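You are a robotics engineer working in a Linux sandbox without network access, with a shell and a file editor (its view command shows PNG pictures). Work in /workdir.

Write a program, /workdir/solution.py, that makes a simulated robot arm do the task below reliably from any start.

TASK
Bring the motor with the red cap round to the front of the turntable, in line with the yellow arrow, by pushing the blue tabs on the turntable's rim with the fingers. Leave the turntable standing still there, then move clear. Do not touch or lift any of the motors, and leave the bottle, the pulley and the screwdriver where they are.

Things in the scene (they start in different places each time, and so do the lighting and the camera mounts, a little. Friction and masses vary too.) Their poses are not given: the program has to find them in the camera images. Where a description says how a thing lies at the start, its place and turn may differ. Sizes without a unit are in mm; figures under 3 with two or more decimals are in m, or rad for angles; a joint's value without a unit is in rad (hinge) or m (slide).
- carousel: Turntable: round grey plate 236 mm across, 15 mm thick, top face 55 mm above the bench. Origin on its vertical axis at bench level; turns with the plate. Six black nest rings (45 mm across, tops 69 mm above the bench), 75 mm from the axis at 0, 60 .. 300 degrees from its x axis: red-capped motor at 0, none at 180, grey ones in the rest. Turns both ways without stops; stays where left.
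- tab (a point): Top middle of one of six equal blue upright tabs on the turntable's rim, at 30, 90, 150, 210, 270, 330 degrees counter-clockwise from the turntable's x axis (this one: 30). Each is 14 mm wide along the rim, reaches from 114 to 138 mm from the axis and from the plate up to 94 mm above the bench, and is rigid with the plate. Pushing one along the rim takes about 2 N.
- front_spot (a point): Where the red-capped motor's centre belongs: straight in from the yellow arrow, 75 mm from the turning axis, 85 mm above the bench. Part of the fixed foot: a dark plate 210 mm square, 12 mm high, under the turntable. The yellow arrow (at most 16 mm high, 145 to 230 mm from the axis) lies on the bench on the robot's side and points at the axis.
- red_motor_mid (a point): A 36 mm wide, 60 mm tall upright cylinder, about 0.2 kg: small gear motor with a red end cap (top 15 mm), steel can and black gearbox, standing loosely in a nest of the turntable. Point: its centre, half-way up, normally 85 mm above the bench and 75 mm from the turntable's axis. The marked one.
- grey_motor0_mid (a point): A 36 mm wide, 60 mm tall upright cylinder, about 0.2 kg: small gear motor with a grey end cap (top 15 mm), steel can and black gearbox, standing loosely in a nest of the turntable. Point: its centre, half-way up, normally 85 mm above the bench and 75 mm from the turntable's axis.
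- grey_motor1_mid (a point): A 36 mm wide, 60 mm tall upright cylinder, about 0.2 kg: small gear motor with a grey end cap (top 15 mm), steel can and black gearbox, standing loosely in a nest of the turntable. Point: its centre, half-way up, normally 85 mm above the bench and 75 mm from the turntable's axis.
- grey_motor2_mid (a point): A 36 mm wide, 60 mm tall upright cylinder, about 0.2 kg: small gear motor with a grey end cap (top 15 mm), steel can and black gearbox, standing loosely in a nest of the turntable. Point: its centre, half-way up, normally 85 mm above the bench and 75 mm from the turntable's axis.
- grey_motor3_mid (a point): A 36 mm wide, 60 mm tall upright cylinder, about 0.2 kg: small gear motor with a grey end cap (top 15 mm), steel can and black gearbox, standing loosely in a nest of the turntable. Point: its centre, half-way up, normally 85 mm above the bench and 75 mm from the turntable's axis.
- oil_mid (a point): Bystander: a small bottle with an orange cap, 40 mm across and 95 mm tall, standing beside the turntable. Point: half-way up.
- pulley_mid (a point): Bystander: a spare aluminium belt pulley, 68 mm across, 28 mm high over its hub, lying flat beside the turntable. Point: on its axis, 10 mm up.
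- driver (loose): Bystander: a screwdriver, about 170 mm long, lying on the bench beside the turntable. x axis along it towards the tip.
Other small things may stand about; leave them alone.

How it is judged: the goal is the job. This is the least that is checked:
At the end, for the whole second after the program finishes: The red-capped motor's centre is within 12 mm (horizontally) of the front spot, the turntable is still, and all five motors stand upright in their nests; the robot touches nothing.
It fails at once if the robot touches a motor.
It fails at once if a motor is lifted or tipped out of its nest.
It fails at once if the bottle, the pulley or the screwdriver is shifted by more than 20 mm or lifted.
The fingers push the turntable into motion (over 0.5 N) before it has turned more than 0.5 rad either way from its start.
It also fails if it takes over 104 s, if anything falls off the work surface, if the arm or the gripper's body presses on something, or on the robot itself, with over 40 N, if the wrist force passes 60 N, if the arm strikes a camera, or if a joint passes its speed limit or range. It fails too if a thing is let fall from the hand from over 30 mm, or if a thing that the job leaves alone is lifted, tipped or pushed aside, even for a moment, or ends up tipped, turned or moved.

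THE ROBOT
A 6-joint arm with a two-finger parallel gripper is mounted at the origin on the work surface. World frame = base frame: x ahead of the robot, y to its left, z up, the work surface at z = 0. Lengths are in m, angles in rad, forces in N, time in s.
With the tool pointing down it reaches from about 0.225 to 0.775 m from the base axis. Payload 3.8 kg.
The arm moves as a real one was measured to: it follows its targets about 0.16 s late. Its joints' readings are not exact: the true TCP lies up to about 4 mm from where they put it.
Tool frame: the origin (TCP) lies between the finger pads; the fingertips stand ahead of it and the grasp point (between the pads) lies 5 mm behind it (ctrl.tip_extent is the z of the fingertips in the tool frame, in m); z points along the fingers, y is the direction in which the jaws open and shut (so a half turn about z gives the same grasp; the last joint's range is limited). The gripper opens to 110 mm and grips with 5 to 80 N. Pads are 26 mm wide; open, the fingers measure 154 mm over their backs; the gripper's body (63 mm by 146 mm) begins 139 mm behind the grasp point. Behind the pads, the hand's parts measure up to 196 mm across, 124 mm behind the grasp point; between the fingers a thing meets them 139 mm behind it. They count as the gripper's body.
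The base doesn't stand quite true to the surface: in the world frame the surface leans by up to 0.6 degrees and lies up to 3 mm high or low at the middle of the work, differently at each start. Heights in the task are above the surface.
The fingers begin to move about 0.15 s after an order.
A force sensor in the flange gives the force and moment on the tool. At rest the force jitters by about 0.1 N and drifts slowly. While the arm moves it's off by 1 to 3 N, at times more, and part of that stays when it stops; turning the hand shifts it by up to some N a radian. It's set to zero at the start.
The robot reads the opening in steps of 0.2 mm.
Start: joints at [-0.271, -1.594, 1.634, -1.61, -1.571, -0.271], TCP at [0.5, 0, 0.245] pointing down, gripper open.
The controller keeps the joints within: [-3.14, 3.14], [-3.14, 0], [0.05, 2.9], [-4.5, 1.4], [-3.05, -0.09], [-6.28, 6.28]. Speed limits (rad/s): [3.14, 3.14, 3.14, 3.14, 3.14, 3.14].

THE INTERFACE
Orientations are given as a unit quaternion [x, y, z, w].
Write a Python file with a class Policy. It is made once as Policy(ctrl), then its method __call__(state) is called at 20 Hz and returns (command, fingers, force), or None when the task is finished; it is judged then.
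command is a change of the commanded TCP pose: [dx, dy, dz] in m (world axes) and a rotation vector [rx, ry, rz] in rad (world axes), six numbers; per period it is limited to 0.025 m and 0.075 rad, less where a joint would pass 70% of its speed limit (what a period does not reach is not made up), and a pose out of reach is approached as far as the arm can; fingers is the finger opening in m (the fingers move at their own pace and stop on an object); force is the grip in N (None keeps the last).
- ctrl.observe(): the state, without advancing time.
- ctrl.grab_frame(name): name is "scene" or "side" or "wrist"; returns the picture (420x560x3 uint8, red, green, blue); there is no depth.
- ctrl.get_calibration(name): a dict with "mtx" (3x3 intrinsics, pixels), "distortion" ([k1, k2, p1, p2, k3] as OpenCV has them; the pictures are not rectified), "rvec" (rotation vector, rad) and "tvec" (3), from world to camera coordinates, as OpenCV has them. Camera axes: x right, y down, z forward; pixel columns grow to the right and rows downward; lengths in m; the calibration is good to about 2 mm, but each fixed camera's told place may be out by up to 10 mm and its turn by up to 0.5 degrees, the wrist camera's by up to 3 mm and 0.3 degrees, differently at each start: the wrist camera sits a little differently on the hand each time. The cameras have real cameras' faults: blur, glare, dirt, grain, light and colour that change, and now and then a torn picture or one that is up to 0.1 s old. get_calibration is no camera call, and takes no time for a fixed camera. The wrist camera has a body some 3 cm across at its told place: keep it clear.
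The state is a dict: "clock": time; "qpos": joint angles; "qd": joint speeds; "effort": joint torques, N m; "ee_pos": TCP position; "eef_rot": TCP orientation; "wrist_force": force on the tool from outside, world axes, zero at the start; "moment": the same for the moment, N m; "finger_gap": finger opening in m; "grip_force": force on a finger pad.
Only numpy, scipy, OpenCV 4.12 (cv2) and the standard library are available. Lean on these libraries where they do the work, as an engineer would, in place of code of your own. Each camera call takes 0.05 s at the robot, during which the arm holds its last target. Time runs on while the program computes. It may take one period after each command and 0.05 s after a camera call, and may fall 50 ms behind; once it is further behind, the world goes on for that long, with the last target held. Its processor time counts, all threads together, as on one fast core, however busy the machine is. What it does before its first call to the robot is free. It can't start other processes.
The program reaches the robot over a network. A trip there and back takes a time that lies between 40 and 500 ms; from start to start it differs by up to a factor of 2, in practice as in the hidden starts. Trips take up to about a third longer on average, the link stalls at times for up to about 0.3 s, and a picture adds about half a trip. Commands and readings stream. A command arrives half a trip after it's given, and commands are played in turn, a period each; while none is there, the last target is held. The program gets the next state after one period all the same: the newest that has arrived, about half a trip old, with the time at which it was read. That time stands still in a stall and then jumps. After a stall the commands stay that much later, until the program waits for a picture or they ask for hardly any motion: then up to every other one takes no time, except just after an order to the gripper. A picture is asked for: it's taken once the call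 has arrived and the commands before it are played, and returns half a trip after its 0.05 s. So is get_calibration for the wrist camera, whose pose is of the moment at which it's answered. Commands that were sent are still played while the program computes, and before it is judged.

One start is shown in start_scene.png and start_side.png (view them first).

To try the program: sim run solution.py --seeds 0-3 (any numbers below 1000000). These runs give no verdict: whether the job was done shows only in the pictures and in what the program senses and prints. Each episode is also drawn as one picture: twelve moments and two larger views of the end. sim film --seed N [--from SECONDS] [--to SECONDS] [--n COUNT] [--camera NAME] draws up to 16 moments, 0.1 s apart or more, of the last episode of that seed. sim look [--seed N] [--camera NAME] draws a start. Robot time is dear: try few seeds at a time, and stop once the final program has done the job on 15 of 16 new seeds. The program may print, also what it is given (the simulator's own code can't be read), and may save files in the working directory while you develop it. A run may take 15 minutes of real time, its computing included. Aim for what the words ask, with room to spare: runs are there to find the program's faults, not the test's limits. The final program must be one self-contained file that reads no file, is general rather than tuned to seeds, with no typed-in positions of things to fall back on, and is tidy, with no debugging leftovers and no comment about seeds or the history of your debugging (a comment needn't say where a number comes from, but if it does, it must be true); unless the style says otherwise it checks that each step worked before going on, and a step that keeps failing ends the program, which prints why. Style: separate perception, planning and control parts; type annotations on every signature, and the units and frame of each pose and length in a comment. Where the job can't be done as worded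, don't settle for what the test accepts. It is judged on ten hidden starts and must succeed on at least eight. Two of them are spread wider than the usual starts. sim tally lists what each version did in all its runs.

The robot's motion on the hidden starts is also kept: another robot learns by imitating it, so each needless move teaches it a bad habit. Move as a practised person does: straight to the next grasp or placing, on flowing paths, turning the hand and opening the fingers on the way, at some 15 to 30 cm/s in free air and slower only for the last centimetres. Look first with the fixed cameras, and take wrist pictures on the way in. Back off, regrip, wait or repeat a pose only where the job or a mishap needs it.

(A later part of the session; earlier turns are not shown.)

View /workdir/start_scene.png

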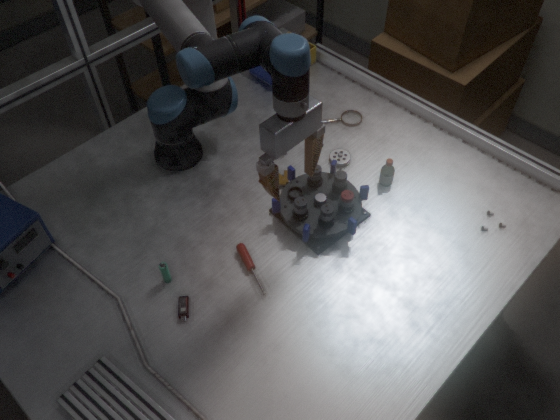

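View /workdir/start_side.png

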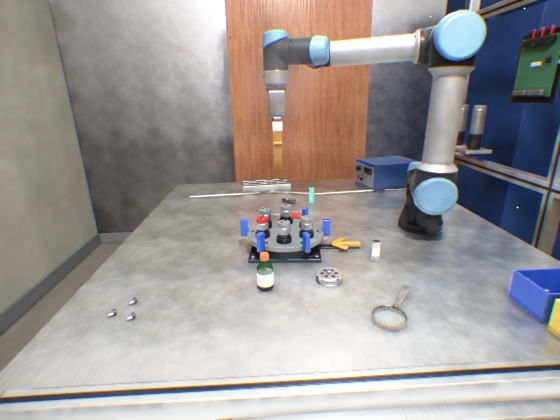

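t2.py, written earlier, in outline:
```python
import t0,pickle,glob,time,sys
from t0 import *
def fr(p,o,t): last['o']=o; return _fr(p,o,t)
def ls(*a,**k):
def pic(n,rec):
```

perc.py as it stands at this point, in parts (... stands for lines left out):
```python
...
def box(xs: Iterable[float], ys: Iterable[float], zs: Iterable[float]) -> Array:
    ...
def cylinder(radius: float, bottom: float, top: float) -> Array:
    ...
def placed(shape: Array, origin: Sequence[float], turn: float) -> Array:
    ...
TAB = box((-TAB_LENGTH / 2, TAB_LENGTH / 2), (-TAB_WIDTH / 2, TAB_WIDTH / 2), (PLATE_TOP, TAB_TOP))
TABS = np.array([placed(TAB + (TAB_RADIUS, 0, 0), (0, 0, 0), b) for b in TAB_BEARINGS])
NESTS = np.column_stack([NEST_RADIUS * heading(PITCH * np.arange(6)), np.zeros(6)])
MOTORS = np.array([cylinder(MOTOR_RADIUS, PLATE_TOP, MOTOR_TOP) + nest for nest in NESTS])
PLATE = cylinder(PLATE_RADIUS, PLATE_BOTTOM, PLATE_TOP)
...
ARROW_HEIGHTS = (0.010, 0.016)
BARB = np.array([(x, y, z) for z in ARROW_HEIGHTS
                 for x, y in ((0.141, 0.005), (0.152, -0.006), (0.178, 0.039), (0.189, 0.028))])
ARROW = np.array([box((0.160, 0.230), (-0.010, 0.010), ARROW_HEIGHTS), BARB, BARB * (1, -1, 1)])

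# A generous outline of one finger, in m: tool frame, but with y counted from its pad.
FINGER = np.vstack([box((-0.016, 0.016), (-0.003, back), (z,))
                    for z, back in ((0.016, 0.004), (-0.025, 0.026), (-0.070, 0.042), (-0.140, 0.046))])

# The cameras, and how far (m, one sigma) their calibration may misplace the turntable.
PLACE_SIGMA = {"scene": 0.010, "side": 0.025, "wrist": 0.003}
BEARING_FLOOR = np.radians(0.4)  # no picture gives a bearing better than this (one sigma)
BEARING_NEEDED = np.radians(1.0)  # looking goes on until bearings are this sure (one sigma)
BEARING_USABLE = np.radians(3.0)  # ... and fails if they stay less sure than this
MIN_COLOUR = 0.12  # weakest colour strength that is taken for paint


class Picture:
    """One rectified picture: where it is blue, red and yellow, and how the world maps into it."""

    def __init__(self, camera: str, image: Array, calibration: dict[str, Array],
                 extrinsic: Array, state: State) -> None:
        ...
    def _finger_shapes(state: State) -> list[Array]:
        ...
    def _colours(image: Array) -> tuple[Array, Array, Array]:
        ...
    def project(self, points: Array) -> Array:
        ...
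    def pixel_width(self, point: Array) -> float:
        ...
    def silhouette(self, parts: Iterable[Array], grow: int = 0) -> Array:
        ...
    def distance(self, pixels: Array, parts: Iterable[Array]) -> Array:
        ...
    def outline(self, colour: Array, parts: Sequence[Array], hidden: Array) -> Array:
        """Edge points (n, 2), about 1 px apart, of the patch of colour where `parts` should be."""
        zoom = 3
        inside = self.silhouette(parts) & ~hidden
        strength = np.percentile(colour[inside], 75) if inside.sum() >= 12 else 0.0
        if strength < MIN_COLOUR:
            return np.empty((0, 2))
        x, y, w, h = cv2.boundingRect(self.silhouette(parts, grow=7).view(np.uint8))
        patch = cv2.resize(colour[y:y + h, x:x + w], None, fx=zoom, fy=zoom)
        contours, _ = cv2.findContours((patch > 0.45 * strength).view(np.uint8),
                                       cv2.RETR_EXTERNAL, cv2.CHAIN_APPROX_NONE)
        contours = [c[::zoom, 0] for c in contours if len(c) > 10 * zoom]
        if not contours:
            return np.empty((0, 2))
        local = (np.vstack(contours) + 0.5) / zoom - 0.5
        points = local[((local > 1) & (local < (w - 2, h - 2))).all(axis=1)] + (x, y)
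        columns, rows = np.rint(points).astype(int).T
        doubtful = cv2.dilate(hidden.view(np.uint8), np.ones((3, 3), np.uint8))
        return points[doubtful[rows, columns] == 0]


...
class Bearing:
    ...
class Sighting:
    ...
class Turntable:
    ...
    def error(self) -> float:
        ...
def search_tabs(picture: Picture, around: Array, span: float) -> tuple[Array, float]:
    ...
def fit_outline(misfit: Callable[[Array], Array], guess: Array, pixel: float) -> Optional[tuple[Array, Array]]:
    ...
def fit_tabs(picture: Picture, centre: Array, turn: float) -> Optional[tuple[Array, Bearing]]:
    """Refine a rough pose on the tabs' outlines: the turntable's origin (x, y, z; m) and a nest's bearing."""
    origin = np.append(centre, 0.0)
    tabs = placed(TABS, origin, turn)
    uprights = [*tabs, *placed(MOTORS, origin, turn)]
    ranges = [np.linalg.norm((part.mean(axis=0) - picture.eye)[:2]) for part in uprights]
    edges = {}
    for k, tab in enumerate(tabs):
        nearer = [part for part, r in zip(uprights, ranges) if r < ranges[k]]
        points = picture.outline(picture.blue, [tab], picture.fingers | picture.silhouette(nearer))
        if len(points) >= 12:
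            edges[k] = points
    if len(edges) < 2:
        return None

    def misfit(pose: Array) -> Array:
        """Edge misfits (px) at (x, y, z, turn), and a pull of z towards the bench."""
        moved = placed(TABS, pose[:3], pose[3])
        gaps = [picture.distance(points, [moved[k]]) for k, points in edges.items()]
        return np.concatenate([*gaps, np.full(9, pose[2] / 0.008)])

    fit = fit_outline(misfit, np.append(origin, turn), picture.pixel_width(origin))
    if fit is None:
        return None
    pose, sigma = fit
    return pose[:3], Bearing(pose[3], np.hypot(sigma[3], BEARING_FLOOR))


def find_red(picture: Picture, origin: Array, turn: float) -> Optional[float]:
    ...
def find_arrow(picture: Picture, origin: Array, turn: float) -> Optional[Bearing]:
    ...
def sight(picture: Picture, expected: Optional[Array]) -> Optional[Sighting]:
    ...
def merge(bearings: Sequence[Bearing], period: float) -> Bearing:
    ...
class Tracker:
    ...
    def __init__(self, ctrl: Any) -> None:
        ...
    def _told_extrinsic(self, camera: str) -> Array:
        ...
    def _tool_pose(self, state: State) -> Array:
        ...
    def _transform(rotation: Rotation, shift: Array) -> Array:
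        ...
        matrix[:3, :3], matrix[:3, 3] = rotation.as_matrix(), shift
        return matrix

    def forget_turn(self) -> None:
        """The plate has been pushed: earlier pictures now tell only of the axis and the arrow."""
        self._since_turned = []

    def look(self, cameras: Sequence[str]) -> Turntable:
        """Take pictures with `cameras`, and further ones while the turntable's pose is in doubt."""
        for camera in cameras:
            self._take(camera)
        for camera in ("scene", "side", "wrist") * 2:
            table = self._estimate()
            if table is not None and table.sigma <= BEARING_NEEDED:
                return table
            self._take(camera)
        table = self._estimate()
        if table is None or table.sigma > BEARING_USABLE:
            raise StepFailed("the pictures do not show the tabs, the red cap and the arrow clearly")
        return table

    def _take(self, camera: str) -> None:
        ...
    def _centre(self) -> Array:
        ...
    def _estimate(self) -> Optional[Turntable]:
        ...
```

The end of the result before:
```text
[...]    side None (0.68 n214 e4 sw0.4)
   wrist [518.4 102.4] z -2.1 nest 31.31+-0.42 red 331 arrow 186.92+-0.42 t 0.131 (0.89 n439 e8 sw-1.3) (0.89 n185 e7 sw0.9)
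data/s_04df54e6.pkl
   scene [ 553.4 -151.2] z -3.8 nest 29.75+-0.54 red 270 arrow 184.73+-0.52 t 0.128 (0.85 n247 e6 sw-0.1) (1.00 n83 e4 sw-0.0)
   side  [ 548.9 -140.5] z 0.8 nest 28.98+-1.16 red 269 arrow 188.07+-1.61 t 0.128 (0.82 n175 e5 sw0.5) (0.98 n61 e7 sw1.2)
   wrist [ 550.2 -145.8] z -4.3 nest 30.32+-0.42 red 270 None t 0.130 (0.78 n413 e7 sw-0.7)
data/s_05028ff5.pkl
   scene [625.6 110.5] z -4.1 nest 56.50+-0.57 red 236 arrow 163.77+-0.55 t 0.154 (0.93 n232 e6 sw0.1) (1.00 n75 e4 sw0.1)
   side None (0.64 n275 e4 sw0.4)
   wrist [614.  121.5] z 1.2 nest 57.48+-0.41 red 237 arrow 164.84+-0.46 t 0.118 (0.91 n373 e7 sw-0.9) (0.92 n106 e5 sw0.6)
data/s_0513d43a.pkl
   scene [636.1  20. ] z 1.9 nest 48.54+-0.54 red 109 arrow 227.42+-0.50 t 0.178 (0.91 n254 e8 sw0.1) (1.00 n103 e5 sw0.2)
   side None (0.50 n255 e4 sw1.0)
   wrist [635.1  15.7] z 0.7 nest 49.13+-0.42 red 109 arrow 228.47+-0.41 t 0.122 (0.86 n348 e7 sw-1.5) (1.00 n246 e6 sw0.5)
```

```bash
cd /workdir; python3 - <<'E'
s=open('perc.py').read()
s=s.replace('''        points = picture.outline(picture.blue, [tab], picture.fingers | picture.silhouette(nearer))
''','''        # The shiny plate mirrors the tab, which blurs its lower edge.
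        mirrored = picture.silhouette([tab - (0, 0, 0.02)], grow=1) & ~picture.silhouette([tab], grow=1)
        points = picture.outline(picture.blue, [tab], picture.fingers | picture.silhouette(nearer) | mirrored)
''') if 0 else s
s=s.replace('''        points = picture.outline(picture.blue, [tab], picture.fingers | picture.silhouette(nearer))
''','''        # The shiny plate mirrors the tab, which smears its lower edge.
        mirrored = picture.silhouette([tab - (0, 0, 0.02)]) & ~picture.silhouette([tab])
        points = picture.outline(picture.blue, [tab], picture.fingers | picture.silhouette(nearer) | mirrored)
''')
s=s.replace('''# The cameras, and how far (m, one sigma) their calibration may misplace the turntable.
PLACE_SIGMA = {"scene": 0.010, "side": 0.025, "wrist": 0.003}
BEARING_FLOOR = np.radians(0.4)  # no picture gives a bearing better than this (one sigma)
BEARING_NEEDED = np.radians(1.0)  # looking goes on until bearings are this sure (one sigma)
BEARING_USABLE = np.radians(3.0)  # ... and fails if they stay less sure than this
''','''# How far each camera may misjudge the turntable's place (m) and a bearing (rad), one sigma.
PLACE_SIGMA = {"scene": 0.010, "side": 0.025, "wrist": 0.003}
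BEARING_SIGMA = {"scene": np.radians(0.7), "side": np.radians(2.0), "wrist": np.radians(0.7)}
ROUGH, FINE = np.radians(3.0), np.radians(1.2)  # sigmas of bearing: enough to approach, to aim
''')
s=s.replace("BEARING_FLOOR","BEARING_SIGMA[picture.camera]").replace("BEARING_USABLE","ROUGH").replace("table.sigma <= BEARING_NEEDED","table.sigma <= sigma")
s=s.replace('''    def look(self, cameras: Sequence[str]) -> Turntable:
        """Take pictures with `cameras`, and further ones while the turntable's pose is in doubt."""''','''    def look(self, cameras: Sequence[str], sigma: float) -> Turntable:
        """Take pictures with `cameras`, and a few more while bearings are less sure than `sigma` (rad)."""''')
s=s.replace("patch > 0.45 * strength","patch > strength / 2")
open('perc.py','w').write(s)
E
cat > plan.py <<'E'
# --------------------------------------------------------------------------
# Planning
# --------------------------------------------------------------------------
# A pose is (x, y, z, yaw): the fingertips' place in m and the bearing of the
# tool's x axis in rad, with the tool pointing straight down. At the rim that
# axis points outwards, so the back of a finger faces the tab squarely and the
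# wrist camera is over the plate. Yaw is not wrapped; it is pi at the start.

PERIOD = 0.05  # s between commands
REACH = (0.26, 0.755)  # m from the base axis, kept inside the arm's limits
PUSH_RADIUS = 0.128  # m from the turntable's axis to the fingers' middle
PUSH_HEIGHT = 0.072  # m, fingertips: between the plate's top and the tabs' tops
HOVER_HEIGHT = 0.160  # m, fingertips: above the motors and the bottle
CLEAR_HEIGHT = 0.200  # m, fingertips: where a stroke ends
FINGER_BACK = 0.012  # m from the shut fingers' middle to where they touch a tab
RUN_UP = 0.030  # m along the rim, from above the dip to the tab
AIR_SPEED, DIP_SPEED, PUSH_SPEED, TOUCH_SPEED = 0.25, 0.17, 0.12, 0.05  # m/s
YAW_SPEED = 1.3  # rad/s
BLEND = 0.11  # s, sigma of the smoothing that rounds corners and changes of speed


@dataclass(frozen=True)
class Stroke:
    """One push of one tab along the rim."""
    centre: Array  # (x, y) of the axis, m
    tab: float  # bearing of the tab before the push, rad, not wrapped
    sweep: float  # the turn it is given, rad, counter-clockwise

    def pose(self, advance: float, height: float) -> Array:
        """The pose `advance` m along the rim past first touch, with the fingertips at `height` m."""
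        travel = (advance - TAB_WIDTH / 2 - FINGER_BACK) / PUSH_RADIUS
        bearing = self.tab + np.copysign(1, self.sweep) * travel
        return np.array([*(self.centre + PUSH_RADIUS * heading(bearing)), height, bearing])

    @property
    def length(self) -> float:
        """How far (m) the fingers travel in touch with the tab."""
        return abs(self.sweep) * PUSH_RADIUS

    @property
    def hover(self) -> Array:
        """The pose from which the fingers dip in behind the tab."""
        return self.pose(-RUN_UP, HOVER_HEIGHT)


def within_reach(stroke: Stroke) -> Optional[Stroke]:
    """As much of a stroke as the arm can reach, or None if it cannot start it."""
    for advance in np.arange(-RUN_UP, stroke.length, 0.005):
        if not REACH[0] <= np.linalg.norm(stroke.pose(advance, PUSH_HEIGHT)[:2]) <= REACH[1]:
            if advance <= 0.005:
                return None
            return replace(stroke, sweep=np.copysign(advance / PUSH_RADIUS, stroke.sweep))
    return stroke


def choose_stroke(table: Turntable, yaw: float) -> Stroke:
    """The stroke that does most of the turn, starting near the hand's `yaw` (rad), on the robot's side."""
    near_side = np.pi + np.arctan2(table.centre[1], table.centre[0])
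    tabs = near_side + wrap(table.red + TAB_BEARINGS - near_side)
    strokes = [within_reach(Stroke(table.centre, tab, table.error)) for tab in tabs]
    strokes = [s for s in strokes if s is not None]
    if not strokes:
        raise StepFailed("no tab is within reach")
    return min(strokes, key=lambda s: (-abs(s.sweep),
                                       (s.hover[3] - yaw) ** 2 + 0.5 * (s.tab + s.sweep - near_side) ** 2))


def refine_stroke(stroke: Stroke, before: Turntable, after: Turntable) -> Stroke:
    """The same push, corrected for what a closer look has changed in the turntable's pose."""
    return Stroke(after.centre, stroke.tab + wrap(after.red - before.red),
                  stroke.sweep + wrap(after.error - before.error))


def leg_time(start: Array, end: Array, speed: float) -> float:
    """The time (s) from one pose to another at `speed` (m/s), unless the hand's turn takes longer."""
    return max(np.linalg.norm(end[:3] - start[:3]) / speed, abs(end[3] - start[3]) / YAW_SPEED, 1e-3)


def smooth_path(poses: Sequence[Array], durations: Sequence[float]) -> Array:
    """One pose per period along straight legs of the given durations (s), smoothed from rest to rest."""
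    knots = np.concatenate([[0], np.cumsum(durations)])
    times = np.arange(-3 * BLEND, knots[-1] + 3 * BLEND + PERIOD, PERIOD)
    path = np.column_stack([np.interp(times, knots, axis) for axis in np.transpose(poses)])
    return gaussian_filter1d(path, BLEND / PERIOD, axis=0, mode="nearest", truncate=3)


def line_path(start: Array, end: Array, speed: float) -> Array:
    """A straight move between two poses at `speed` (m/s)."""
    return smooth_path([start, end], [leg_time(start, end, speed)])


def stroke_path(start: Array, stroke: Stroke) -> Array:
    """From the pose `start`: dip in, meet the tab gently, sweep it round, ease to a stop and lift away."""
    gentle = 0.006  # m at either end of the push that are taken slowly
    marks = np.unique([*np.arange(0, stroke.length, gentle / 2), stroke.length])
    legs = [(stroke.pose(-0.4 * RUN_UP, PUSH_HEIGHT), DIP_SPEED)]
    legs += [(stroke.pose(mark, PUSH_HEIGHT), PUSH_SPEED if gentle < mark < stroke.length - gentle else TOUCH_SPEED)
             for mark in marks]
    poses = [start] + [pose for pose, _ in legs]
    durations = [leg_time(origin, pose, speed) for origin, (pose, speed) in zip(poses, legs)]
    clear = stroke.pose(stroke.length - 0.015, CLEAR_HEIGHT)
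    # Holding the last pose briefly keeps the smoothing from cutting the push short.
    return smooth_path(poses + [poses[-1], clear], durations + [2 * BLEND, leg_time(poses[-1], clear, AIR_SPEED)])


# --------------------------------------------------------------------------
# Control
# --------------------------------------------------------------------------

Command = tuple[list[float], float, float]

TOLERANCE = np.radians(3.5)  # of the red motor's bearing: 4.6 mm at the nest
MAX_STROKES = 4
FORCE_LIMIT = 15.0  # N of change in the wrist force; a tab needs about 2 N
GRIP = 20.0  # N, holds the fingers shut


class Policy:
    """Looks, pushes a tab round, looks again, and repeats only if the motor is not at the arrow."""

    def __init__(self, ctrl: Any) -> None:
        cv2.setNumThreads(1)
        self._ctrl = ctrl
        self._state: State = ctrl.observe()
        self._target = self._measured_pose(np.pi)  # the pose last commanded
        self._job = self._run()

    def __call__(self, state: State) -> Optional[Command]:
        self._state = state
        try:
            return next(self._job, None)
        except StepFailed as failure:
            print(f"Giving up: {failure}.")
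            return None

    def _run(self) -> Generator[Command, None, None]:
        """The whole job, one command per period."""
        tracker = Tracker(self._ctrl)
        table = tracker.look(("scene", "side", "wrist"), ROUGH)
        for _ in range(MAX_STROKES):
            if abs(table.error) <= TOLERANCE:
                break
            stroke = choose_stroke(table, self._target[3])
            yield from self._move(line_path(self._target, stroke.hover, AIR_SPEED))
            stroke = refine_stroke(stroke, table, tracker.look(("wrist",), FINE))
            yield from self._move(stroke_path(self._target, stroke))
            tracker.forget_turn()
            table = tracker.look(("wrist", "scene"), FINE)
        if abs(table.error) > TOLERANCE:
            raise StepFailed(f"after {MAX_STROKES} strokes the red motor is still "
                             f"{np.degrees(table.error):+.1f} degrees from the arrow")
        print(f"Done: the red motor is {np.degrees(table.error):+.1f} degrees from the arrow.")

    def _move(self, path: Array) -> Generator[Command, None, None]:
        """Follow a path of poses; lift clear and give up if the hand meets something."""
        resting = np.array(self._state["wrist_force"])
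        for pose in path:
            force = np.linalg.norm(self._state["wrist_force"] - resting)
            if force > FORCE_LIMIT:
                clear = self._target.copy()
                clear[2] = max(clear[2], CLEAR_HEIGHT)
                yield from map(self._command, line_path(self._target, clear, DIP_SPEED))
                raise StepFailed(f"the hand met {force:.0f} N of resistance")
            yield self._command(pose)

    def _command(self, pose: Array) -> Command:
        """The command that moves the target to `pose`, with the fingers shut."""
        dx, dy, dz, turn = pose - self._target
        self._target = pose
        return [dx, dy, dz, 0.0, 0.0, turn], 0.0, GRIP

    def _measured_pose(self, yaw: float) -> Array:
        """The pose that the arm reports, its yaw unwrapped to lie near `yaw` (rad)."""
        tool = Rotation.from_quat(self._state["eef_rot"]).as_matrix()
        tip = self._state["ee_pos"] + self._ctrl.tip_extent * tool[:, 2]
        return np.append(tip, yaw + wrap(np.arctan2(tool[1, 0], tool[0, 0]) - yaw))
E
cat head.py perc.py > t0.py; cat head.py perc.py plan.py > solution.py; OMP_NUM_THREADS=1 python3 t2.py | grep -v wrist
cat > dbg_tail.py <<'E'


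import pickle
_take0=Tracker._take; _LOG={'pics':[],'st':[]}
class _C:
    def __init__(s,c): s.c=c; s.tip_extent=c.tip_extent
    def observe(s): return s.c.observe()
    def get_calibration(s,n): return s.c.get_calibration(n)
    def grab_frame(s,n): s.im=s.c.grab_frame(n); return s.im
def _take(self,cam):
    n=len(self._sightings); _take0(self,cam); st=self._ctrl.observe(); D=np.degrees
    c=dict(self._calibration[cam])
    if cam=='wrist':
        E=self._mount@np.linalg.inv(self._tool_pose(st)); c['rvec']=Rotation.from_matrix(E[:3,:3]).as_rotvec(); c['tvec']=E[:3,3]
    _LOG['pics'].append((cam,(self._ctrl.im,c,st)))
    if len(self._sightings)==n: print('%.2f'%st['clock'],cam,None); return
    s=self._sightings[-1]
    print('%.2f %-5s'%(st['clock'],cam),(s.centre*1e3).round(1),'nest %.1f+-%.1f'%(D(s.nest.value)%60,D(s.nest.sigma)),'red',s.red and round(D(s.red),1),s.arrow and 'arrow %.1f+-%.1f'%(D(s.arrow.value),D(s.arrow.sigma)),'qd %.2f'%abs(st['qd']).max())
Tracker._take=_take
_sp=stroke_path
def stroke_path(a,s):
    print('stroke',(s.centre*1e3).round(1),'tab %.1f sweep %.1f'%(np.degrees(s.tab),np.degrees(s.sweep))); _LOG['stroke']=(s.centre,s.tab,s.sweep); return _sp(a,s)
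_P=Policy
class Policy(_P):
    def __init__(s,c): _LOG['pics']=[];_LOG['st']=[]; super().__init__(_C(c))
    def __call__(s,st):
        r=super().__call__(st); _LOG['st'].append((st,s._target.copy()))
        if r is None:
            k='%08x'%int(_LOG['pics'][0][1][0].sum()); print(k); pickle.dump(_LOG,open('data/r_%s.pkl'%k,'wb'))
        return r
E
cat solution.py dbg_tail.py > dbg.py; sim run dbg.py --seeds 0-1
```

```text
data/s_038e273a.pkl
   scene [ 489.9 -148.2] z -3.9 nest 59.42+-0.79 red 179 arrow 123.74+-0.80 t 0.250 (0.97 n153 e8 sw-0.5) (0.99 n73 e4 sw-0.0)
   side  [ 503. -172.] z -1.9 nest 59.27+-2.15 red None None t 0.155 (0.75 n124 e7 sw0.3) (0.45 n53 e6 sw0.5)
data/s_0395c3e5.pkl
   scene [543.3  30.9] z -2.8 nest 34.19+-0.78 red 214 arrow 137.55+-0.81 t 0.163 (0.88 n228 e8 sw-0.2) (1.00 n49 e5 sw0.2)
   side  [562.6  30.8] z 0.3 nest 33.78+-2.21 red 214 arrow 136.44+-2.09 t 0.098 (0.97 n134 e4 sw-0.3) (1.00 n72 e3 sw0.1)
data/s_03987bd1.pkl
   scene [554.  100.4] z -3.4 nest 35.59+-0.83 red 216 None t 0.155 (0.99 n159 e7 sw-0.5)
   side  [554.   85.6] z 1.6 nest 35.84+-2.18 red 216 arrow 175.02+-2.14 t 0.122 (0.97 n145 e6 sw0.0) (0.97 n71 e6 sw0.4)
data/s_03a18bfe.pkl
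   scene [ 546.7 -116. ] z -7.5 nest 16.24+-0.82 red 136 arrow 199.73+-0.76 t 0.151 (0.98 n165 e7 sw-1.1) (1.00 n91 e3 sw-0.0)
   side None (0.69 n138 e4 sw-0.2)
data/s_03d5c0c6.pkl
   scene [585.9 117.6] z 0.4 nest 30.95+-0.79 red 91 arrow 180.62+-0.91 t 0.182 (0.95 n167 e8 sw-0.2) (1.00 n50 e4 sw-0.2)
   side  [597.4 104.8] z -0.3 nest 31.73+-2.16 red 92 arrow 179.94+-2.15 t 0.127 (0.93 n174 e6 sw-0.0) (1.00 n70 e6 sw0.2)
data/s_03e92d5a.pkl
   scene [535.4 -44.1] z -6.5 nest 48.34+-0.84 red 228 arrow 175.75+-0.80 t 0.169 (0.92 n179 e9 sw-0.8) (0.99 n70 e5 sw-0.1)
   side  [540.8 -48.5] z -7.7 nest 47.30+-2.20 red 227 arrow 172.87+-2.24 t 0.134 (0.80 n157 e7 sw-0.0) (1.00 n66 e6 sw0.7)
data/s_03ed4108.pkl
   scene [590.1 -29.8] z -6.9 nest 0.54+-0.84 red 61 arrow 144.96+-0.87 t 0.137 (0.97 n150 e6 sw-1.0) (1.00 n58 e4 sw-0.5)
   side None (0.69 n132 e5 sw0.4)
data/s_040a53a1.pkl
   scene [575.1  43.2] z -4.6 nest 32.40+-0.85 red 332 arrow 177.88+-0.84 t 0.142 (0.94 n147 e7 sw-0.6) (0.94 n63 e8 sw-0.9)
   side  [572.7  39.4] z -1.9 nest 32.46+-2.21 red 332 arrow 177.33+-2.21 t 0.127 (0.98 n108 e8 sw0.2) (0.99 n70 e8 sw1.1)
data/s_043ec599.pkl
   scene [611.1  81.3] z 0.6 nest 2.20+-0.80 red 242 arrow 153.19+-0.83 t 0.186 (0.95 n150 e10 sw-0.3) (0.96 n53 e6 sw0.0)
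   side None (0.63 n146 e6 sw-0.0)
data/s_0457c361.pkl
   scene [525.7  33.6] z 0.7 nest 9.60+-0.89 red 310 arrow 176.43+-0.88 t 0.194 (0.91 n131 e10 sw-0.2) (0.97 n59 e5 sw-0.3)
   side  [519.6  31.7] z -1.1 nest 9.30+-2.09 red 309 arrow 179.21+-2.21 t 0.142 (0.80 n228 e6 sw-0.0) (1.00 n66 e7 sw0.3)
data/s_04b94b35.pkl
   scene [535.8  92.5] z -7.3 nest 30.52+-0.81 red 331 arrow 186.28+-1.06 t 0.175 (0.96 n146 e8 sw-0.5) (1.00 n48 e8 sw0.2)
   side  [519.9  84. ] z 0.7 nest 30.50+-2.19 red 331 arrow 187.86+-2.23 t 0.106 (0.79 n173 e5 sw-0.1) (0.98 n64 e6 sw-0.1)
data/s_04df54e6.pkl
   scene [ 549.5 -147.8] z -7.5 nest 29.61+-0.80 red 270 arrow 185.38+-0.77 t 0.162 (0.95 n156 e6 sw-0.6) (0.99 n81 e5 sw-0.1)
   side  [ 549.1 -144.8] z 0.5 nest 29.00+-2.27 red 269 arrow 186.96+-2.54 t 0.141 (0.87 n161 e7 sw0.3) (0.98 n60 e8 sw1.0)
data/s_05028ff5.pkl
   scene [622.9 115.3] z -6.2 nest 56.48+-0.79 red 236 arrow 164.64+-0.82 t 0.175 (1.00 n141 e9 sw-0.6) (1.00 n73 e4 sw0.0)
   side  [624.  124.1] z 0.4 nest 57.08+-2.09 red 237 arrow 167.32+-2.21 t 0.140 (0.78 n240 e5 sw-0.3) (0.99 n69 e5 sw-0.4)
data/s_0513d43a.pkl
   scene [634.3  23.1] z 0.0 nest 48.51+-0.80 red 109 arrow 228.07+-0.76 t 0.157 (0.96 n153 e7 sw-0.3) (1.00 n103 e3 sw0.1)
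   side  [646.4  16.3] z -0.7 nest 48.53+-2.13 red 109 None t 0.125 (0.85 n189 e6 sw-0.1)
seed 0: ran (8.79 s)
  peaks (forces smoothed over 0.04 s; joint_speed as a share of its limit): {'wrist_N': 3.52, 'joint_speed': 0.4}
  printed:
    0.23 scene [ 614.  -146.7] nest 42.6+-0.8 red 42.6 arrow 158.4+-0.8 qd 0.00
    0.47 side  [ 624.2 -151. ] nest 42.4+-2.3 red 42.4 arrow 158.4+-2.4 qd 0.00
    0.67 wrist [ 622.2 -150.8] nest 43.8+-0.7 red 43.8 arrow 159.5+-0.7 qd 0.00
    2.51 wrist [ 623.2 -151.4] nest 43.4+-0.7 red 43.4 arrow 159.2+-0.7 qd 0.05
    stroke [ 622.3 -150.9] tab 133.3 sweep 115.8
    7.27 wrist [ 619.6 -151.2] nest 39.4+-0.7 red 159.4 arrow 160.0+-0.7 qd 0.02
    7.45 scene [ 614.2 -146.4] nest 38.2+-0.8 red 158.2 arrow 158.4+-0.8 qd 0.00
    Done: the red motor is +0.3 degrees from the arrow.
    04105d9a
seed 1: ran (13.67 s)
  peaks (forces smoothed over 0.04 s; joint_speed as a share of its limit): {'wrist_N': 4.01, 'joint_speed': 0.44}
  printed:
    0.25 scene [574.6  43.7] nest 32.4+-0.8 red 332.4 arrow 178.0+-0.9 qd 0.00
    0.44 side  [572.7  37.9] nest 32.5+-2.2 red 332.5 arrow 177.4+-2.2 qd 0.00
    0.62 wrist [568.4  49.3] nest 33.4+-0.7 red 333.4 arrow 179.1+-0.7 qd 0.00
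    2.70 wrist [565.3  45. ] nest 34.0+-0.7 red 334.0 arrow 179.8+-0.7 qd 0.07
    stroke [567.2  46.9] tab 243.4 sweep -154.3
    8.22 wrist [574.8  46.1] nest 3.0+-0.7 red 183.0 arrow 178.9+-0.7 qd 0.02
    8.41 scene [574.5  44.2] nest 1.9+-0.8 red 181.9 arrow 178.1+-0.9 qd 0.00
    9.54 wrist [574.8  47. ] nest 3.3+-0.7 red 183.3 arrow 179.2+-0.7 qd 0.03
    stroke [571.   46.7] tab 92.8 sweep -3.9
    12.14 wrist [574.7  46.1] nest 1.0+-0.7 red 181.0 arrow 178.9+-0.7 qd 0.02
    12.33 scene [575.   43.9] nest 59.8+-0.9 red 179.8 arrow 178.1+-0.9 qd 0.00
    Done: the red motor is -1.6 degrees from the arrow.
    0404b705
seed 0 drawn, picture: /workdir/pics/film_17_0.png
seed 1 drawn, picture: /workdir/pics/film_17_1.png
2 run
```

View /workdir/pics/film_17_1.png

```bash
cd /workdir; cat > t4.py <<'E'
import sys
from t2 import *
ims=[]
for k in sys.argv[1:]:
    L=pickle.load(open('data/r_%s.pkl'%k,'rb'))
    for n,rec in L['pics']:
        if n!='wrist': continue
        p=pic(n,rec); fits.clear(); s=sight(p,L['stroke'][0]); 
        if s: print(k,(last['o']*1e3).round(1),*fits); ims.append(draw(p,rec[0],rec[1],s,last['o']))
        else: print(k,None,*fits); ims.append(cv2.resize(rec[0][...,::-1],(480,360)))
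ims+=[ims[0]*0]*(-len(ims)%4)
cv2.imwrite('m.png',np.vstack([np.hstack(ims[i:i+4]) for i in range(0,len(ims),4)]))
E
python3 t4.py 04105d9a 0404b705
python3 -c "
import pickle,numpy as np
from scipy.spatial.transform import Rotation as R
L=pickle.load(open('data/r_0404b705.pkl','rb')); c=L['stroke'][0]
for st,t in L['st'][35:150:2]:
    d=st['ee_pos'][:2]-c; b=np.arctan2(d[1],d[0]); F=st['wrist_force']; M=R.from_quat(st['eef_rot']).as_matrix()
    print('%.2f r %.1f b %.1f yaw %.1f z %.1f | Fr %.1f Ft %.1f Fz %.1f gap %.1f'%(st['clock'],np.hypot(*d)*1e3,np.degrees(b)%360,np.degrees(np.arctan2(M[1,0],M[0,0]))%360,st['ee_pos'][2]*1e3-14,F[0]*np.cos(b)+F[1]*np.sin(b),-F[0]*np.sin(b)+F[1]*np.cos(b),F[2],st['finger_gap']*1e3))
"
```

View /workdir/m.png

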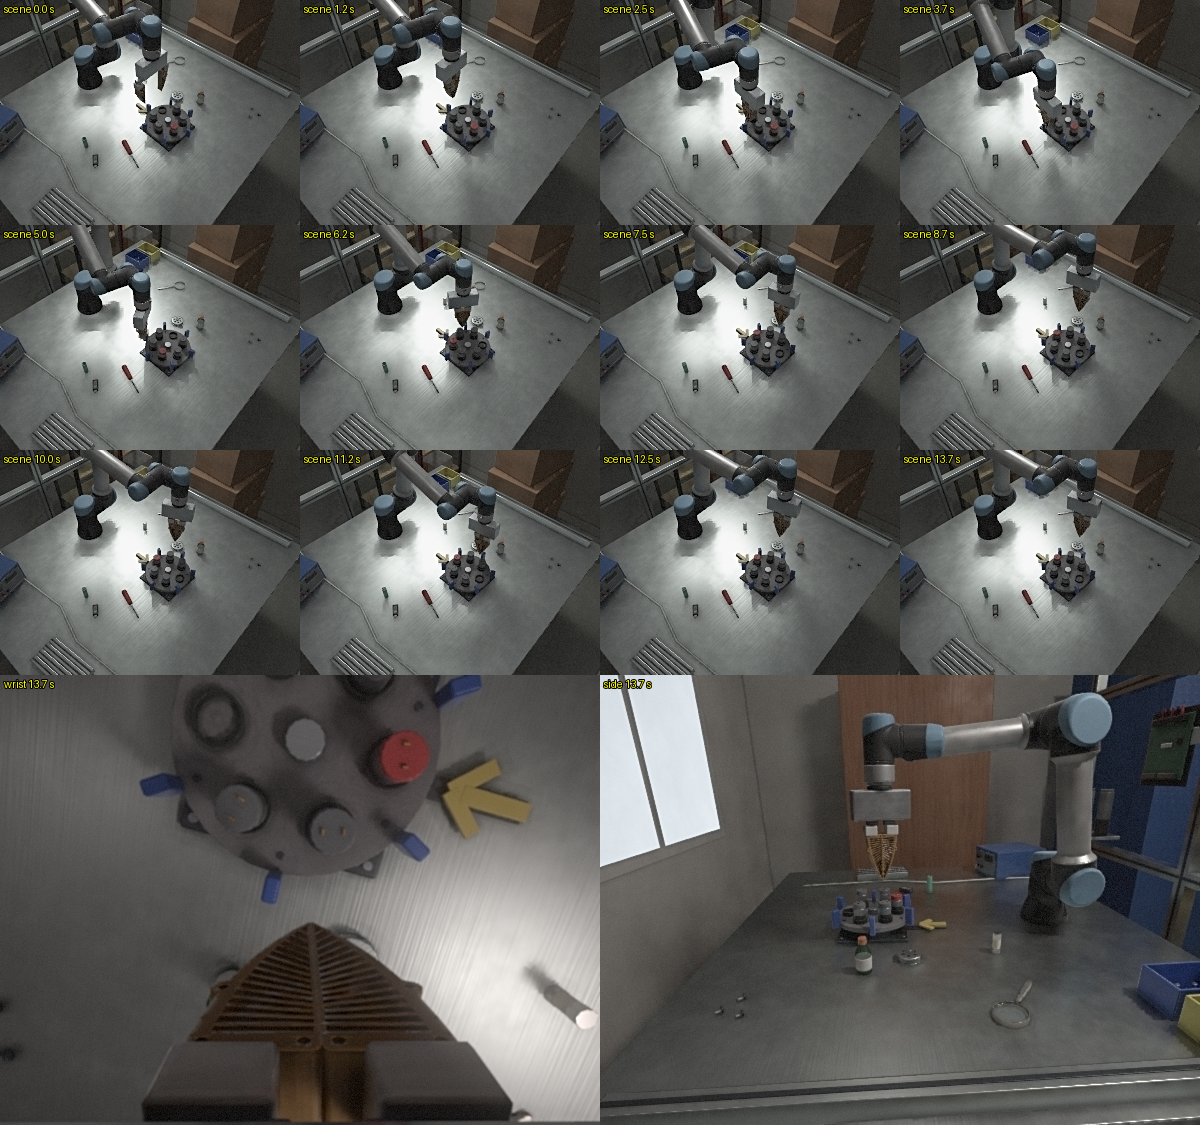

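```text
04105d9a [ 6.222e+02 -1.512e+02 -5.000e-01] (0.98 n217 e6 sw-1.4) (0.95 n194 e6 sw0.7)
04105d9a [ 623.  -151.5    1.8] (0.83 n406 e9 sw-2.5) (0.96 n282 e4 sw-0.0)
04105d9a [ 619.6 -151.2    2.9] (0.91 n336 e7 sw-2.3) (0.79 n275 e3 sw-0.1)
0404b705 [568.4  49.3  -1.8] (0.90 n325 e6 sw-1.4) (0.82 n194 e5 sw-0.7)
0404b705 None (0.70 n361 e9 sw-2.5)
0404b705 [ 5.749e+02  4.610e+01 -3.000e-01] (0.88 n265 e9 sw-1.6) (0.76 n288 e3 sw-0.1)
0404b705 [574.8  47.   -2. ] (0.87 n352 e8 sw-2.1) (0.76 n309 e5 sw-0.3)
0404b705 [574.7  46.1   1.1] (0.85 n289 e6 sw-1.9) (0.90 n288 e4 sw-0.1)
2.38 r 120.6 b 261.4 yaw 258.1 z 165.6 | Fr -5.9 Ft 0.7 Fz 0.3 gap 0.4
2.48 r 123.7 b 262.8 yaw 261.9 z 162.5 | Fr -5.8 Ft 0.8 Fz -0.5 gap 0.4
2.81 r 126.1 b 263.9 yaw 264.8 z 160.1 | Fr -6.2 Ft 0.2 Fz 0.2 gap 0.4
2.90 r 126.2 b 263.9 yaw 264.9 z 160.0 | Fr -6.2 Ft 0.1 Fz -0.1 gap 0.4
3.00 r 126.2 b 263.9 yaw 264.9 z 160.0 | Fr -6.1 Ft -0.2 Fz 0.2 gap 0.4
3.11 r 126.2 b 263.9 yaw 264.9 z 159.7 | Fr -6.1 Ft 0.1 Fz 0.1 gap 0.4
3.21 r 126.2 b 263.8 yaw 264.8 z 158.4 | Fr -5.9 Ft 0.9 Fz -0.0 gap 0.4
3.31 r 126.3 b 263.4 yaw 264.4 z 154.0 | Fr -6.3 Ft 0.2 Fz 0.9 gap 0.4
3.41 r 126.5 b 262.6 yaw 263.6 z 145.1 | Fr -5.5 Ft 1.2 Fz 1.4 gap 0.4
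3.51 r 126.7 b 261.4 yaw 262.5 z 132.1 | Fr -5.8 Ft -0.4 Fz 0.8 gap 0.4
3.61 r 127.1 b 259.9 yaw 261.1 z 116.9 | Fr -5.7 Ft 0.5 Fz -0.9 gap 0.4
3.72 r 127.6 b 258.2 yaw 259.5 z 100.3 | Fr -5.6 Ft 0.4 Fz -0.1 gap 0.4
3.81 r 128.0 b 256.5 yaw 258.1 z 88.3 | Fr -5.3 Ft 0.3 Fz -0.4 gap 0.4
3.91 r 128.3 b 254.6 yaw 256.3 z 79.2 | Fr -5.1 Ft -0.7 Fz -0.5 gap 0.4
4.01 r 128.5 b 252.5 yaw 254.2 z 74.7 | Fr -5.5 Ft -0.6 Fz -1.0 gap 0.4
4.11 r 128.7 b 250.4 yaw 251.9 z 73.2 | Fr -5.4 Ft 2.6 Fz 2.2 gap 0.4
4.21 r 128.8 b 247.5 yaw 248.8 z 72.7 | Fr -4.4 Ft 3.2 Fz 2.8 gap 0.4
4.31 r 128.7 b 243.6 yaw 244.9 z 72.5 | Fr -4.9 Ft 3.5 Fz 2.7 gap 0.4
4.41 r 128.7 b 239.0 yaw 240.2 z 72.5 | Fr -4.6 Ft 1.7 Fz 4.2 gap 0.4
4.52 r 128.8 b 233.5 yaw 234.7 z 72.4 | Fr -4.9 Ft 2.0 Fz 1.6 gap 0.4
4.60 r 129.0 b 229.1 yaw 230.3 z 72.4 | Fr -4.4 Ft 2.7 Fz 1.9 gap 0.4
4.72 r 129.2 b 223.0 yaw 224.1 z 72.4 | Fr -3.9 Ft 2.3 Fz 0.8 gap 0.4
4.82 r 129.4 b 217.7 yaw 218.7 z 72.3 | Fr -3.5 Ft 1.5 Fz 0.5 gap 0.4
4.90 r 129.6 b 213.4 yaw 214.2 z 72.3 | Fr -3.1 Ft 1.3 Fz 0.7 gap 0.4
5.00 r 129.7 b 208.1 yaw 208.9 z 72.3 | Fr -1.8 Ft 1.8 Fz 1.5 gap 0.4
5.12 r 129.9 b 202.0 yaw 202.6 z 72.2 | Fr -2.3 Ft 1.8 Fz 0.9 gap 0.4
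5.21 r 130.0 b 197.2 yaw 197.7 z 72.2 | Fr -2.4 Ft 1.6 Fz 0.6 gap 0.4
5.32 r 130.1 b 191.5 yaw 191.9 z 72.3 | Fr -1.0 Ft 1.9 Fz 1.6 gap 0.4
5.42 r 130.2 b 186.3 yaw 186.5 z 72.2 | Fr -1.3 Ft 2.5 Fz -0.1 gap 0.4
5.52 r 130.2 b 181.1 yaw 181.1 z 72.2 | Fr -0.9 Ft 2.1 Fz 1.8 gap 0.4
5.61 r 130.2 b 176.3 yaw 176.2 z 72.2 | Fr -0.6 Ft 1.9 Fz 0.4 gap 0.4
5.71 r 130.2 b 171.1 yaw 170.8 z 72.1 | Fr 0.2 Ft 3.2 Fz -0.9 gap 0.4
5.82 r 130.2 b 165.5 yaw 165.0 z 72.1 | Fr 0.6 Ft 3.0 Fz -0.2 gap 0.4
5.91 r 130.1 b 160.7 yaw 160.1 z 72.1 | Fr 1.3 Ft 2.7 Fz -0.1 gap 0.4
6.02 r 130.0 b 155.0 yaw 154.3 z 72.1 | Fr 0.8 Ft 3.0 Fz 0.1 gap 0.4
6.10 r 129.9 b 150.7 yaw 149.8 z 72.1 | Fr 1.2 Ft 3.7 Fz 0.3 gap 0.4
6.21 r 129.7 b 145.0 yaw 144.0 z 72.1 | Fr 1.5 Ft 4.1 Fz 0.7 gap 0.4
6.30 r 129.6 b 140.2 yaw 139.0 z 72.1 | Fr 1.1 Ft 4.5 Fz -0.5 gap 0.4
6.41 r 129.4 b 134.5 yaw 133.2 z 72.0 | Fr 2.1 Ft 4.2 Fz 0.7 gap 0.4
6.50 r 129.2 b 129.7 yaw 128.3 z 72.0 | Fr 1.6 Ft 5.6 Fz -0.5 gap 0.4
6.62 r 129.0 b 123.5 yaw 122.0 z 72.0 | Fr 3.4 Ft 5.7 Fz -0.6 gap 0.4
6.71 r 128.8 b 118.7 yaw 117.1 z 72.0 | Fr 2.3 Ft 8.1 Fz 1.4 gap 0.4
6.82 r 128.7 b 113.1 yaw 111.5 z 72.0 | Fr 3.6 Ft 6.2 Fz -1.6 gap 0.4
6.92 r 128.6 b 108.4 yaw 106.7 z 72.0 | Fr 3.9 Ft 7.1 Fz -0.4 gap 0.4
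7.02 r 128.6 b 104.5 yaw 102.8 z 71.9 | Fr 2.3 Ft 6.5 Fz -0.2 gap 0.4
7.11 r 128.7 b 102.0 yaw 100.4 z 72.0 | Fr 3.2 Ft 6.7 Fz -0.1 gap 0.4
7.22 r 128.7 b 100.4 yaw 98.7 z 73.2 | Fr 1.9 Ft 6.4 Fz -0.8 gap 0.4
7.31 r 128.8 b 100.0 yaw 98.3 z 77.3 | Fr 1.2 Ft 5.5 Fz -0.9 gap 0.4
7.42 r 128.7 b 100.3 yaw 98.6 z 88.8 | Fr 1.2 Ft 5.2 Fz -1.6 gap 0.4
7.51 r 128.7 b 100.9 yaw 99.3 z 104.7 | Fr 0.5 Ft 5.3 Fz -0.4 gap 0.4
7.61 r 128.7 b 101.9 yaw 100.4 z 126.3 | Fr 1.5 Ft 5.3 Fz -1.5 gap 0.4
7.71 r 128.7 b 103.0 yaw 101.6 z 149.3 | Fr 1.2 Ft 4.7 Fz 0.1 gap 0.4
7.81 r 128.8 b 104.0 yaw 102.7 z 170.4 | Fr 2.1 Ft 5.3 Fz 1.5 gap 0.4
7.92 r 129.0 b 104.9 yaw 103.5 z 186.9 | Fr 1.2 Ft 5.9 Fz 1.2 gap 0.4
8.01 r 129.1 b 105.4 yaw 103.9 z 194.6 | Fr 2.0 Ft 5.0 Fz 0.8 gap 0.4
8.53 r 129.2 b 105.8 yaw 104.3 z 200.0 | Fr 1.7 Ft 4.7 Fz -0.3 gap 0.4
8.62 r 129.2 b 105.8 yaw 104.3 z 200.0 | Fr 1.6 Ft 4.8 Fz -0.2 gap 0.4
8.72 r 129.2 b 105.9 yaw 104.3 z 200.0 | Fr 1.7 Ft 4.6 Fz -0.2 gap 0.4
```

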